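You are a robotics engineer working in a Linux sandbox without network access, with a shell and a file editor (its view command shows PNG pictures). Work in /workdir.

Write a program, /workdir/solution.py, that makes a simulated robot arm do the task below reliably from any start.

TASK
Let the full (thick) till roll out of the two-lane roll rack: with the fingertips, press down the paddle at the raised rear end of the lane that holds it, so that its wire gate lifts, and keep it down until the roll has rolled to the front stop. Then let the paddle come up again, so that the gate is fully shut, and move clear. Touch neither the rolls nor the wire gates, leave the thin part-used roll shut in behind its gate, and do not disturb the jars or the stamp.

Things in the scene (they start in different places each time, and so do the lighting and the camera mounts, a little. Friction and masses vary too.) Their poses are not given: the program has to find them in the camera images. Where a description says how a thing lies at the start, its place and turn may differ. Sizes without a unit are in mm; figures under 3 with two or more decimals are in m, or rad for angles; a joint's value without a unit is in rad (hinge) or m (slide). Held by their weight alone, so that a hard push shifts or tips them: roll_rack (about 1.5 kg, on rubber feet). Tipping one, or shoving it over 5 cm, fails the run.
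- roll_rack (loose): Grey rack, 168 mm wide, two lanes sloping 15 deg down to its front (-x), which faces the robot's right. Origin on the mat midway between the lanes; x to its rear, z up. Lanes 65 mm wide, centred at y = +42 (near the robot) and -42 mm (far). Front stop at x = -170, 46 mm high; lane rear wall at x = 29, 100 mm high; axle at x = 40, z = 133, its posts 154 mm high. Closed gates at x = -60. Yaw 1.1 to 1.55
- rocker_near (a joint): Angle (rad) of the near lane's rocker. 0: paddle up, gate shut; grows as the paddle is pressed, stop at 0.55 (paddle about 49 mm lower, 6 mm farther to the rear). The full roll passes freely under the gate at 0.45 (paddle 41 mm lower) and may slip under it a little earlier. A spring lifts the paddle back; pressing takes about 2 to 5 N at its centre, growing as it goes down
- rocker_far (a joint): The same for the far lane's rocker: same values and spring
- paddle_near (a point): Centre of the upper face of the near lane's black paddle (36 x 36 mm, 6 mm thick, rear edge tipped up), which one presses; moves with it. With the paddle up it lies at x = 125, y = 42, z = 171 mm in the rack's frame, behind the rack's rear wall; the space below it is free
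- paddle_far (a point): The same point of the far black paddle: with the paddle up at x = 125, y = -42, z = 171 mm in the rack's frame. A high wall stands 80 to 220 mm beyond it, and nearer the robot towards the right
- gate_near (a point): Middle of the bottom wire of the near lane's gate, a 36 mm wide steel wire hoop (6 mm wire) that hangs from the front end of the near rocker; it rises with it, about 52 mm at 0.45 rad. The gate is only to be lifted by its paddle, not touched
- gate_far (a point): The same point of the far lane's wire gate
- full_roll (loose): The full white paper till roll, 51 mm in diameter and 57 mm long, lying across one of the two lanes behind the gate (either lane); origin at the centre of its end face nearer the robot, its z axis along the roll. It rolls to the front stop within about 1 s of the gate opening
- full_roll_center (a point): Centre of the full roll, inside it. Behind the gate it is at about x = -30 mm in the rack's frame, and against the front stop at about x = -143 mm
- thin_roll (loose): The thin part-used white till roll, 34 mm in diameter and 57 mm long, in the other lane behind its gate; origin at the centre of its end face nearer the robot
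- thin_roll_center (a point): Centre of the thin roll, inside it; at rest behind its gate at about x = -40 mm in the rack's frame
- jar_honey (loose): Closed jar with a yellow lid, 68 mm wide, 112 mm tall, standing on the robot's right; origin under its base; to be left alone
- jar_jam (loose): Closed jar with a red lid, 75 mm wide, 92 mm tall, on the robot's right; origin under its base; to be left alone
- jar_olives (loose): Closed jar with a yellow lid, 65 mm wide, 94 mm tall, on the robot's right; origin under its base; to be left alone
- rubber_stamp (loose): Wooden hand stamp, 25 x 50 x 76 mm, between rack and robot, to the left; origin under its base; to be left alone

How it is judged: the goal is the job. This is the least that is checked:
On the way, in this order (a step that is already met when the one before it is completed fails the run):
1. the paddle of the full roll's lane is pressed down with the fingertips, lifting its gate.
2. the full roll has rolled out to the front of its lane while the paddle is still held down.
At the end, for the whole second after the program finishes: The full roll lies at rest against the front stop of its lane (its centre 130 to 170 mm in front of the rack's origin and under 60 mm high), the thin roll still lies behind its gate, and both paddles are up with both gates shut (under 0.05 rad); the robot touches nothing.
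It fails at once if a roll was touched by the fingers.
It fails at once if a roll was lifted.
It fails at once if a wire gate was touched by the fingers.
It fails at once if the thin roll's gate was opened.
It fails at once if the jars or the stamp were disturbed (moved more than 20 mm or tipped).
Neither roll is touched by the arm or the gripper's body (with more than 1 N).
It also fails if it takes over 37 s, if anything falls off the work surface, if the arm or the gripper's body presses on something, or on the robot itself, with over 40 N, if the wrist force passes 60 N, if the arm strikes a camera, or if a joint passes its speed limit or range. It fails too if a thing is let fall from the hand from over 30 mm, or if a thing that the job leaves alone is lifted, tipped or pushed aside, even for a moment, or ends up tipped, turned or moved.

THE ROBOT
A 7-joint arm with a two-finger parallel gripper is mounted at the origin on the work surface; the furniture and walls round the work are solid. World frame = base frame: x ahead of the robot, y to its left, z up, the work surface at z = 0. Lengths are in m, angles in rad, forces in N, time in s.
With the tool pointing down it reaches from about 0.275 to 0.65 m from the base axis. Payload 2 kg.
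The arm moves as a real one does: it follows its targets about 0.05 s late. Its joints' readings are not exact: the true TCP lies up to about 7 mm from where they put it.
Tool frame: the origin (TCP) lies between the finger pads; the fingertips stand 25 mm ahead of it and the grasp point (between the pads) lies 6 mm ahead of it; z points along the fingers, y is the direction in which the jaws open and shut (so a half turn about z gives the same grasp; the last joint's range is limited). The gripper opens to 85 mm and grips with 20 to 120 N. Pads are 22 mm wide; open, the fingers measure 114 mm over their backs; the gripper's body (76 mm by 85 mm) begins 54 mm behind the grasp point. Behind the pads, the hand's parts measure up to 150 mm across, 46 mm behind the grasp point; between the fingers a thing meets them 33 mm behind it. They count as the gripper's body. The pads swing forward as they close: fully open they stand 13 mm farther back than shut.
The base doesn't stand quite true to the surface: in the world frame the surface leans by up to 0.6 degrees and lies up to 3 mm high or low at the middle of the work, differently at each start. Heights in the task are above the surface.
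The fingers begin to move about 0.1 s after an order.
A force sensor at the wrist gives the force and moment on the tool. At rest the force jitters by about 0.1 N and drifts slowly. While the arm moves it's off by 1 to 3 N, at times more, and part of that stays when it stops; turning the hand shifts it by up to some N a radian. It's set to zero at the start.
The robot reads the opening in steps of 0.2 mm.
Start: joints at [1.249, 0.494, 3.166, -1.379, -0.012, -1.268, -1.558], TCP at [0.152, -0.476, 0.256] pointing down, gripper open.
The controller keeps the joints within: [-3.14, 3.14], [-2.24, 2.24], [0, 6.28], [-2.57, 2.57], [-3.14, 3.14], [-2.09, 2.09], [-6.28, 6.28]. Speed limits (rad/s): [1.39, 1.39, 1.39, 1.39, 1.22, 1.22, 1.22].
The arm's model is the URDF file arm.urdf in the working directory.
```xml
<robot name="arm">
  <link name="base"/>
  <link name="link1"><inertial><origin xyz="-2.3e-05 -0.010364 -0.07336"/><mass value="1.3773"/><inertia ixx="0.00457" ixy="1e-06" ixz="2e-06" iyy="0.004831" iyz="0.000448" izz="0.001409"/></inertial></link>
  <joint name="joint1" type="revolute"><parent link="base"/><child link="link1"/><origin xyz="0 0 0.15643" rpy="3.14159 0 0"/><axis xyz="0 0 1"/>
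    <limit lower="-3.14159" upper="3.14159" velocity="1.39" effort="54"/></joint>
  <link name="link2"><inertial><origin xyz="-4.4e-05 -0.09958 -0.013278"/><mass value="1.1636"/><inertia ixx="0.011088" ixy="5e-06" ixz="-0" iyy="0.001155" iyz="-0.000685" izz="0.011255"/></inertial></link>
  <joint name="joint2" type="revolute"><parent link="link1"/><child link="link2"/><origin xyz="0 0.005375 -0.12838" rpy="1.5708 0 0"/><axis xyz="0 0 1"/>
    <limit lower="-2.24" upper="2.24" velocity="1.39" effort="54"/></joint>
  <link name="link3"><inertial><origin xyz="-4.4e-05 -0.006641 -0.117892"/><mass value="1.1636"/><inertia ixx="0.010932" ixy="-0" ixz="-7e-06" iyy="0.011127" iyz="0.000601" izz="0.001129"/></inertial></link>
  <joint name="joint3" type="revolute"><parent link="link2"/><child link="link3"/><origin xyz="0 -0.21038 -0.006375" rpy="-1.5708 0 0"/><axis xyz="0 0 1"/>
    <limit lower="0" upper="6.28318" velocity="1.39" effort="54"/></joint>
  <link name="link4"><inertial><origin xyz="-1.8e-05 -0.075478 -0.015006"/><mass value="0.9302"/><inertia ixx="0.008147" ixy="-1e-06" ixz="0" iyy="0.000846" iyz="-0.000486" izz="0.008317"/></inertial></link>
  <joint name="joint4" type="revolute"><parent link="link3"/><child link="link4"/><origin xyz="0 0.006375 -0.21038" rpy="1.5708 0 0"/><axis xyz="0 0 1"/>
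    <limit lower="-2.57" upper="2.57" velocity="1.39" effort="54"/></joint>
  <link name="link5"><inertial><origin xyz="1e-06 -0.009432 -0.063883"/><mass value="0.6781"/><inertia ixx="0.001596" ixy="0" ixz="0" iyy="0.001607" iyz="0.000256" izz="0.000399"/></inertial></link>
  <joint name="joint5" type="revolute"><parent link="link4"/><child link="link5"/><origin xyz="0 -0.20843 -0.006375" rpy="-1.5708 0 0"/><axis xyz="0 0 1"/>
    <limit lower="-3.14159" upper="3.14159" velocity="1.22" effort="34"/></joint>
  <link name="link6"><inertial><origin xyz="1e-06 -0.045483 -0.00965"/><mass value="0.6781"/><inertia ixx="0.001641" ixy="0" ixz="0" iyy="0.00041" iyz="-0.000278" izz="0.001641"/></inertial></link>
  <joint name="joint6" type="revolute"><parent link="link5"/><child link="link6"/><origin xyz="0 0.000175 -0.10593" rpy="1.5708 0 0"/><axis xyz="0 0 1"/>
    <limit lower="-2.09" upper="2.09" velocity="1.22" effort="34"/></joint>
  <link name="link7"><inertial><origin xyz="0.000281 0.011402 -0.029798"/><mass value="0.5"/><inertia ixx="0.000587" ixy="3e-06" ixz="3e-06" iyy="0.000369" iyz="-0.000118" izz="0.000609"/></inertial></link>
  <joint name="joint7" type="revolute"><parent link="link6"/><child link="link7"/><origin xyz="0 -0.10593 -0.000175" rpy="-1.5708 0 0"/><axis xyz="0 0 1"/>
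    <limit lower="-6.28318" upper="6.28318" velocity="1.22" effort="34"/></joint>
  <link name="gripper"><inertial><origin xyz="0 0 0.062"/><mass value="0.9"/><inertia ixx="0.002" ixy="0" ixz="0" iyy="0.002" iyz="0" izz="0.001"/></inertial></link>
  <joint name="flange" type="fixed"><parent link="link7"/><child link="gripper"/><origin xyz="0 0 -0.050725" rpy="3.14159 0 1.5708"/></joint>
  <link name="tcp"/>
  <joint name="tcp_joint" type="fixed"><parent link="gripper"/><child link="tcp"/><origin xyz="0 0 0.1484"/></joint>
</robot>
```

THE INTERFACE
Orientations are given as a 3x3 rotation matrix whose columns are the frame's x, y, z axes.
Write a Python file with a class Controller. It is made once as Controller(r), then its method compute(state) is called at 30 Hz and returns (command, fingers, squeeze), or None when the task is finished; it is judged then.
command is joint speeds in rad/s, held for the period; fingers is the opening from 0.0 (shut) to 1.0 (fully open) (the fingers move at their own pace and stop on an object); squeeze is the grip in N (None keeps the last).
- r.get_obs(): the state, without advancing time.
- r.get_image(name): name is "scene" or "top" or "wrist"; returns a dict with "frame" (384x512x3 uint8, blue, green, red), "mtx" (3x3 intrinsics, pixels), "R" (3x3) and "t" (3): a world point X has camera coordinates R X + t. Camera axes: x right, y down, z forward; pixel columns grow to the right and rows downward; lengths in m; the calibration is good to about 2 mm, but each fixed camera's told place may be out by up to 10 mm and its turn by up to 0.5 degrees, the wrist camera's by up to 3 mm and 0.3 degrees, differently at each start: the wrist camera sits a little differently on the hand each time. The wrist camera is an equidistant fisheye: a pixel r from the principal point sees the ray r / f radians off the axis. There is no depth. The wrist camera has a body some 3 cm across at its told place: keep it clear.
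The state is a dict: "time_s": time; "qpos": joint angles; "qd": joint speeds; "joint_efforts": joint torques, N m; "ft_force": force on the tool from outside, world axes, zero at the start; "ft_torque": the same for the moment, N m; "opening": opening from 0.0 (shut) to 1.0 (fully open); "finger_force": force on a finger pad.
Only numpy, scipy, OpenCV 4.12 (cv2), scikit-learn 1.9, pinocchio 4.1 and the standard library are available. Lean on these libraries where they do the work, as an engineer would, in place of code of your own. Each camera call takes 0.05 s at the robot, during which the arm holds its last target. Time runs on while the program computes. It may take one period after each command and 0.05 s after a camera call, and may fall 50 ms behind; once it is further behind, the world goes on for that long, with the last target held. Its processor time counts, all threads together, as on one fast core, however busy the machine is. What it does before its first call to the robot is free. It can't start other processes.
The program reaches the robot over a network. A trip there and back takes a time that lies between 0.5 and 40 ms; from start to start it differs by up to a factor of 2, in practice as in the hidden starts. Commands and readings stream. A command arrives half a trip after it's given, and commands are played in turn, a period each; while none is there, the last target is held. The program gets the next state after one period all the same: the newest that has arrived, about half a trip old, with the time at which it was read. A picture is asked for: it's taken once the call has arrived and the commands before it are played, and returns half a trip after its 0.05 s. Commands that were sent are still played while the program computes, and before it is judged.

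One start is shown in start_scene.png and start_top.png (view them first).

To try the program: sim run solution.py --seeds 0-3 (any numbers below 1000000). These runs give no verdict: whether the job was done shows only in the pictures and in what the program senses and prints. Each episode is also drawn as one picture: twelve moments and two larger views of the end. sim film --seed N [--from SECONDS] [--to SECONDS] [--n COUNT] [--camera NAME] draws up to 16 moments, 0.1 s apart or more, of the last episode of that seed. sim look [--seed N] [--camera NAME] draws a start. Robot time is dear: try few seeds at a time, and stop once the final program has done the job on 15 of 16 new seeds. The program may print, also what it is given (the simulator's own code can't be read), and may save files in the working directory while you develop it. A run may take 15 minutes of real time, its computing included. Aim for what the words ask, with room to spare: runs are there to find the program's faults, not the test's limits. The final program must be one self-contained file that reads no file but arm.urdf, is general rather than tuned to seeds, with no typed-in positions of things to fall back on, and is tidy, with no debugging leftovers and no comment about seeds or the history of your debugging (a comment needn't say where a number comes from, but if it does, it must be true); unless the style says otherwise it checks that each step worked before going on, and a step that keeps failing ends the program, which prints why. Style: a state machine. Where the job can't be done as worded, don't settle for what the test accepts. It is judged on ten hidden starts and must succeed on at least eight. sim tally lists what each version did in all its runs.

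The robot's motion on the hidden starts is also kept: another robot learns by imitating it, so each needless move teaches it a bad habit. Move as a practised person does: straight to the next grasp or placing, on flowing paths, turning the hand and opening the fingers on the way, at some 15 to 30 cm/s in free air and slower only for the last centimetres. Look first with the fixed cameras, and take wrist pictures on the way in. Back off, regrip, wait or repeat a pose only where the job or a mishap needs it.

View /workdir/start_scene.png

View /workdir/start_top.png

```bash
cd /workdir; ls -la; sim --help; sim run --help; sim look --help; sim film --help; nproc
```

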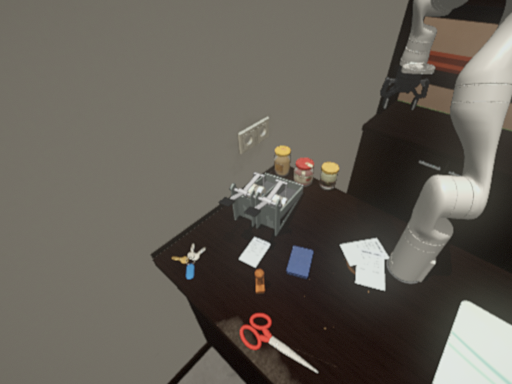

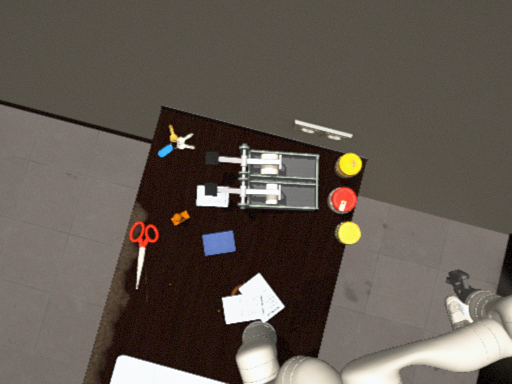

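```text
total 560
drwxr-xr-x  3 agent agent   4096 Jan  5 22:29 .
drwxr-xr-x 23 root  root    4096 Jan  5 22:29 ..
-rw-r--r--  1 agent agent   3555 Jan  1  1970 arm.urdf
drwxr-xr-x  2 agent agent   4096 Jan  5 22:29 pics
-rw-r--r--  1 agent agent 222381 Jan  1  1970 start_scene.png
-rw-r--r--  1 agent agent 329537 Jan  1  1970 start_top.png
usage: sim [-h] {run,look,film,tally} ...

positional arguments:
  {run,look,film,tally}

options:
  -h, --help            show this help message and exit
usage: sim run [-h] [--seeds SEEDS] [--film] program

positional arguments:
  program

options:
  -h, --help     show this help message and exit
  --seeds SEEDS
  --film
usage: sim look [-h] [--seed SEED] [--camera CAMERA]

options:
  -h, --help       show this help message and exit
  --seed SEED
  --camera CAMERA
usage: sim film [-h] [--seed SEED] [--from START] [--to STOP] [--n N]
                [--camera CAMERA]

options:
  -h, --help       show this help message and exit
  --seed SEED
  --from START
  --to STOP
  --n N
  --camera CAMERA
4
```

```bash
cd /workdir; mkdir -p dev data; cat > dev/grab.py <<'E'
import numpy as np, pickle, time, os
class Controller:
    def __init__(s, r):
        s.r=r
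    def compute(s, st):
        d={n:s.r.get_image(n) for n in ("scene","top","wrist")}
        d['st']=st
        key=int(abs(d['top']['t'][0])*1e7)%100000
        print(key, st)
        for n in ("scene","top","wrist"):
            print(n, d[n]['mtx'].ravel().round(1), (-d[n]['R'].T@d[n]['t']).round(4), d[n]['R'].round(3).tolist())
        pickle.dump(d,open(f'/workdir/data/start_{key}.pkl','wb'))
        return None
E
sim run dev/grab.py --seeds 0-7; ls data pics
```

```text
seed 0: ran (1.46 s)
  peaks (forces smoothed over 0.04 s; joint_speed as a share of its limit): {'wrist_N': 0.02, 'joint_speed': 0.0}
  printed:
    95085 {'time_s': 0.0, 'qpos': array([ 1.24869227,  0.49449785,  3.16591474, -1.37899563, -0.01209962,
           -1.2683188 , -1.55808548]), 'qd': array([-4.85351460e-04, -3.16761380e-04, -8.22866262e-04,  7.39003680e-05,
            2.20088952e-04,  7.93050450e-04,  3.12864498e-04]), 'joint_efforts': array([ 9.41222646e-03, -1.80092108e+01, -7.64593419e-02,  8.64574896e+00,
            4.54633056e-03,  1.03609547e-01,  1.25143656e-02]), 'ft_force': array([0., 0., 0.]), 'ft_torque': array([-0.00193676, -0.00125277, -0.0029132 ]), 'finger_force': 0.0, 'opening': 0.9995316159250586}
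    scene [267.6   0.  262.5   0.  267.6 194.3   0.    0.    1. ] [0.1856 0.5372 0.7099] [[-0.929, -0.37, -0.019], [-0.247, 0.657, -0.712], [0.275, -0.657, -0.702]]
    top [477.5   0.  254.9   0.  477.5 191.3   0.    0.    1. ] [0.3239 0.0136 1.4348] [[-0.0, -1.0, -0.004], [-0.995, 0.001, -0.098], [0.098, 0.004, -0.995]]
    wrist [297.3   0.  262.3   0.  297.3 188.7   0.    0.    1. ] [ 0.145  -0.4274  0.3856] [[0.952, 0.305, 0.001], [0.299, -0.935, 0.188], [0.058, -0.179, -0.982]]
seed 1: ran (1.46 s)
  peaks (forces smoothed over 0.04 s; joint_speed as a share of its limit): {'wrist_N': 0.01, 'joint_speed': 0.0}
  printed:
    48247 {'time_s': 0.0, 'qpos': array([ 1.24870172,  0.49450627,  3.16590193, -1.3790048 , -0.01209704,
           -1.2682942 , -1.55810396]), 'qd': array([-8.45328238e-04,  7.63132758e-05,  1.23876915e-03,  8.13816697e-04,
            1.79409497e-04,  5.46755829e-04,  5.32064949e-04]), 'joint_efforts': array([-1.61077713e-01, -1.80355385e+01, -1.67905393e-01,  8.64476632e+00,
           -8.48327948e-03,  9.90983065e-02,  1.28464513e-02]), 'ft_force': array([0., 0., 0.]), 'ft_torque': array([ 0.00287477, -0.00657735,  0.00194598]), 'finger_force': 0.0, 'opening': 0.9995316159250586}
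    scene [267.6   0.  262.5   0.  267.6 194.3   0.    0.    1. ] [0.2092 0.561  0.7045] [[-0.903, -0.43, 0.003], [-0.305, 0.635, -0.71], [0.304, -0.642, -0.704]]
    top [477.5   0.  254.9   0.  477.5 191.3   0.    0.    1. ] [0.3302 0.0132 1.4252] [[-0.019, -1.0, 0.003], [-0.998, 0.019, -0.065], [0.065, -0.004, -0.998]]
    wrist [297.3   0.  262.3   0.  297.3 188.7   0.    0.    1. ] [ 0.145  -0.4274  0.3856] [[0.952, 0.305, 0.001], [0.299, -0.935, 0.188], [0.058, -0.179, -0.982]]
seed 2: ran (1.46 s)
  peaks (forces smoothed over 0.04 s; joint_speed as a share of its limit): {'wrist_N': 0.01, 'joint_speed': 0.0}
  printed:
    19636 {'time_s': 0.0, 'qpos': array([ 1.24871412,  0.49450659,  3.16590763, -1.3789964 , -0.01210715,
           -1.26828663, -1.55809775]), 'qd': array([ 4.93284407e-04,  4.61496148e-05,  5.28612530e-04, -5.93852471e-04,
            3.27122720e-04, -9.74375875e-05,  2.22879327e-04]), 'joint_efforts': array([ 4.99091446e-02, -1.79997899e+01, -6.73724162e-02,  8.64958798e+00,
            1.43461813e-02,  1.06664915e-01, -2.58879144e-03]), 'ft_force': array([0., 0., 0.]), 'ft_torque': array([ 0.000724  ,  0.00377716, -0.00205719]), 'finger_force': 0.0, 'opening': 0.9995316159250586}
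    scene [267.6   0.  262.5   0.  267.6 194.3   0.    0.    1. ] [0.1782 0.5391 0.7115] [[-0.91, -0.415, -0.004], [-0.291, 0.645, -0.706], [0.295, -0.642, -0.708]]
    top [477.5   0.  254.9   0.  477.5 191.3   0.    0.    1. ] [ 0.3057 -0.0072  1.4569] [[-0.03, -0.999, -0.014], [-0.995, 0.031, -0.098], [0.098, 0.011, -0.995]]
    wrist [297.3   0.  262.3   0.  297.3 188.7   0.    0.    1. ] [ 0.145  -0.4274  0.3856] [[0.952, 0.305, 0.001], [0.299, -0.935, 0.188], [0.058, -0.179, -0.982]]
seed 3: ran (1.47 s)
  peaks (forces smoothed over 0.04 s; joint_speed as a share of its limit): {'wrist_N': 0.01, 'joint_speed': 0.0}
  printed:
    86665 {'time_s': 0.0, 'qpos': array([ 1.24870509,  0.49450497,  3.16589855, -1.37899754, -0.01208455,
           -1.26829892, -1.55809475]), 'qd': array([ 2.32465992e-04,  2.93231833e-04, -2.47962365e-04, -5.25532192e-04,
           -5.89195487e-05, -7.03793798e-04,  1.27049407e-05]), 'joint_efforts': array([ 1.83838887e-01, -1.80729416e+01,  4.51490280e-03,  8.60234627e+00,
            3.18701525e-02,  9.72823878e-02,  1.47007153e-02]), 'ft_force': array([0., 0., 0.]), 'ft_torque': array([-0.00191329, -0.00265981, -0.00406732]), 'finger_force': 0.0, 'opening': 0.9995316159250586}
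    scene [267.6   0.  262.5   0.  267.6 194.3   0.    0.    1. ] [0.1833 0.5546 0.7101] [[-0.903, -0.429, 0.005], [-0.304, 0.631, -0.714], [0.303, -0.647, -0.7]]
    top [477.5   0.  254.9   0.  477.5 191.3   0.    0.    1. ] [ 3.0860e-01 -1.4000e-03  1.4482e+00] [[-0.012, -1.0, -0.004], [-0.996, 0.013, -0.091], [0.091, 0.003, -0.996]]
    wrist [297.3   0.  262.3   0.  297.3 188.7   0.    0.    1. ] [ 0.145  -0.4274  0.3856] [[0.952, 0.305, 0.001], [0.299, -0.935, 0.188], [0.058, -0.179, -0.982]]
seed 4: ran (1.47 s)
  peaks (forces smoothed over 0.04 s; joint_speed as a share of its limit): {'wrist_N': 0.01, 'joint_speed': 0.0}
  printed:
    44526 {'time_s': 0.0, 'qpos': array([ 1.24870375,  0.49450666,  3.16590517, -1.37899007, -0.01209503,
           -1.26829967, -1.558115  ]), 'qd': array([-2.99966176e-04, -2.16604704e-04, -4.60573735e-04,  5.96582548e-04,
            4.83609460e-05, -2.69600520e-04, -8.95692308e-05]), 'joint_efforts': array([-1.22533150e-01, -1.80833016e+01, -1.67356787e-01,  8.62049802e+00,
           -1.84934284e-02,  1.07637322e-01, -5.41514506e-03]), 'ft_force': array([0., 0., 0.]), 'ft_torque': array([ 0.00755471, -0.00542611,  0.00811289]), 'finger_force': 0.0, 'opening': 0.9995316159250586}
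    scene [267.6   0.  262.5   0.  267.6 194.3   0.    0.    1. ] [0.2007 0.5675 0.7317] [[-0.91, -0.414, 0.014], [-0.301, 0.637, -0.709], [0.285, -0.65, -0.705]]
    top [477.5   0.  254.9   0.  477.5 191.3   0.    0.    1. ] [0.3298 0.0125 1.4229] [[-0.035, -0.999, 0.007], [-0.995, 0.035, -0.094], [0.094, -0.01, -0.996]]
    wrist [297.3   0.  262.3   0.  297.3 188.7   0.    0.    1. ] [ 0.145  -0.4274  0.3856] [[0.952, 0.305, 0.001], [0.299, -0.935, 0.188], [0.058, -0.179, -0.982]]
seed 5: ran (1.47 s)
  peaks (forces smoothed over 0.04 s; joint_speed as a share of its limit): {'wrist_N': 0.02, 'joint_speed': 0.0}
  printed:
    33795 {'time_s': 0.0, 'qpos': array([ 1.24870578,  0.49449685,  3.1659027 , -1.37901172, -0.01209333,
           -1.26831138, -1.5581179 ]), 'qd': array([-5.55904779e-04, -9.01396978e-04,  4.19295705e-04, -6.46854012e-05,
            5.52363310e-04, -9.02195671e-04, -4.72139654e-04]), 'joint_efforts': array([ 3.60674971e-02, -1.79871479e+01, -6.53557229e-02,  8.64234797e+00,
            1.55157209e-03,  1.09399962e-01,  1.81293522e-02]), 'ft_force': array([0., 0., 0.]), 'ft_torque': array([-0.00063846,  0.00170895,  0.00273947]), 'finger_force': 0.0, 'opening': 0.9995316159250586}
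    scene [267.6   0.  262.5   0.  267.6 194.3   0.    0.    1. ] [0.1944 0.5652 0.7078] [[-0.901, -0.433, -0.01], [-0.286, 0.614, -0.735], [0.325, -0.66, -0.678]]
    top [477.5   0.  254.9   0.  477.5 191.3   0.    0.    1. ] [ 0.2974 -0.003   1.4496] [[-0.023, -1.0, -0.007], [-0.994, 0.023, -0.106], [0.106, 0.004, -0.994]]
    wrist [297.3   0.  262.3   0.  297.3 188.7   0.    0.    1. ] [ 0.145  -0.4274  0.3856] [[0.952, 0.305, 0.001], [0.299, -0.935, 0.188], [0.058, -0.179, -0.982]]
seed 6: ran (1.46 s)
  peaks (forces smoothed over 0.04 s; joint_speed as a share of its limit): {'wrist_N': 0.01, 'joint_speed': 0.0}
  printed:
    54630 {'time_s': 0.0, 'qpos': array([ 1.24869149,  0.49449526,  3.16590255, -1.3790015 , -0.01211031,
           -1.26828826, -1.55810182]), 'qd': array([ 1.62406145e-04, -2.89715590e-04, -3.10240612e-04,  2.07577269e-04,
            2.45899427e-04, -1.76158290e-05,  1.97505778e-04]), 'joint_efforts': array([-1.14276644e-01, -1.80141304e+01, -1.55174845e-01,  8.64072558e+00,
           -2.75823892e-02,  1.07104277e-01,  3.09874243e-03]), 'ft_force': array([0., 0., 0.]), 'ft_torque': array([0.00332365, 0.00120951, 0.00154153]), 'finger_force': 0.0, 'opening': 0.9995316159250586}
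    scene [267.6   0.  262.5   0.  267.6 194.3   0.    0.    1. ] [0.2093 0.5711 0.734 ] [[-0.919, -0.394, -0.013], [-0.266, 0.644, -0.717], [0.29, -0.656, -0.697]]
    top [477.5   0.  254.9   0.  477.5 191.3   0.    0.    1. ] [ 0.3135 -0.0108  1.4575] [[0.025, -1.0, -0.002], [-0.996, -0.025, -0.086], [0.086, 0.004, -0.996]]
    wrist [297.3   0.  262.3   0.  297.3 188.7   0.    0.    1. ] [ 0.145  -0.4274  0.3856] [[0.952, 0.305, 0.001], [0.299, -0.935, 0.188], [0.058, -0.179, -0.982]]
seed 7: ran (1.47 s)
  peaks (forces smoothed over 0.04 s; joint_speed as a share of its limit): {'wrist_N': 0.01, 'joint_speed': 0.0}
  printed:
    34465 {'time_s': 0.0, 'qpos': array([ 1.24869489,  0.4945071 ,  3.16590054, -1.37901536, -0.01209488,
           -1.26830835, -1.55810209]), 'qd': array([ 3.86002953e-05,  5.73971811e-05,  7.52209055e-04, -3.80387899e-04,
            4.26982052e-04,  4.03173815e-04, -5.73401386e-04]), 'joint_efforts': array([ 1.35519967e-01, -1.80067486e+01, -4.37498217e-02,  8.66601811e+00,
            1.51056534e-02,  9.16310181e-02,  1.32507531e-02]), 'ft_force': array([0., 0., 0.]), 'ft_torque': array([-0.00405709,  0.00271697,  0.00736045]), 'finger_force': 0.0, 'opening': 0.9995316159250586}
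    scene [267.6   0.  262.5   0.  267.6 194.3   0.    0.    1. ] [0.1671 0.5454 0.7032] [[-0.902, -0.431, -0.016], [-0.28, 0.612, -0.739], [0.328, -0.663, -0.673]]
    top [477.5   0.  254.9   0.  477.5 191.3   0.    0.    1. ] [0.3121 0.0076 1.423 ] [[-0.014, -1.0, 0.018], [-0.996, 0.012, -0.089], [0.088, -0.019, -0.996]]
    wrist [297.3   0.  262.3   0.  297.3 188.7   0.    0.    1. ] [ 0.145  -0.4274  0.3856] [[0.952, 0.305, 0.001], [0.299, -0.935, 0.188], [0.058, -0.179, -0.982]]
8 run
data:
start_19636.pkl
start_33795.pkl
start_34465.pkl
start_44526.pkl
start_48247.pkl
start_54630.pkl
start_86665.pkl
start_95085.pkl

pics:
```

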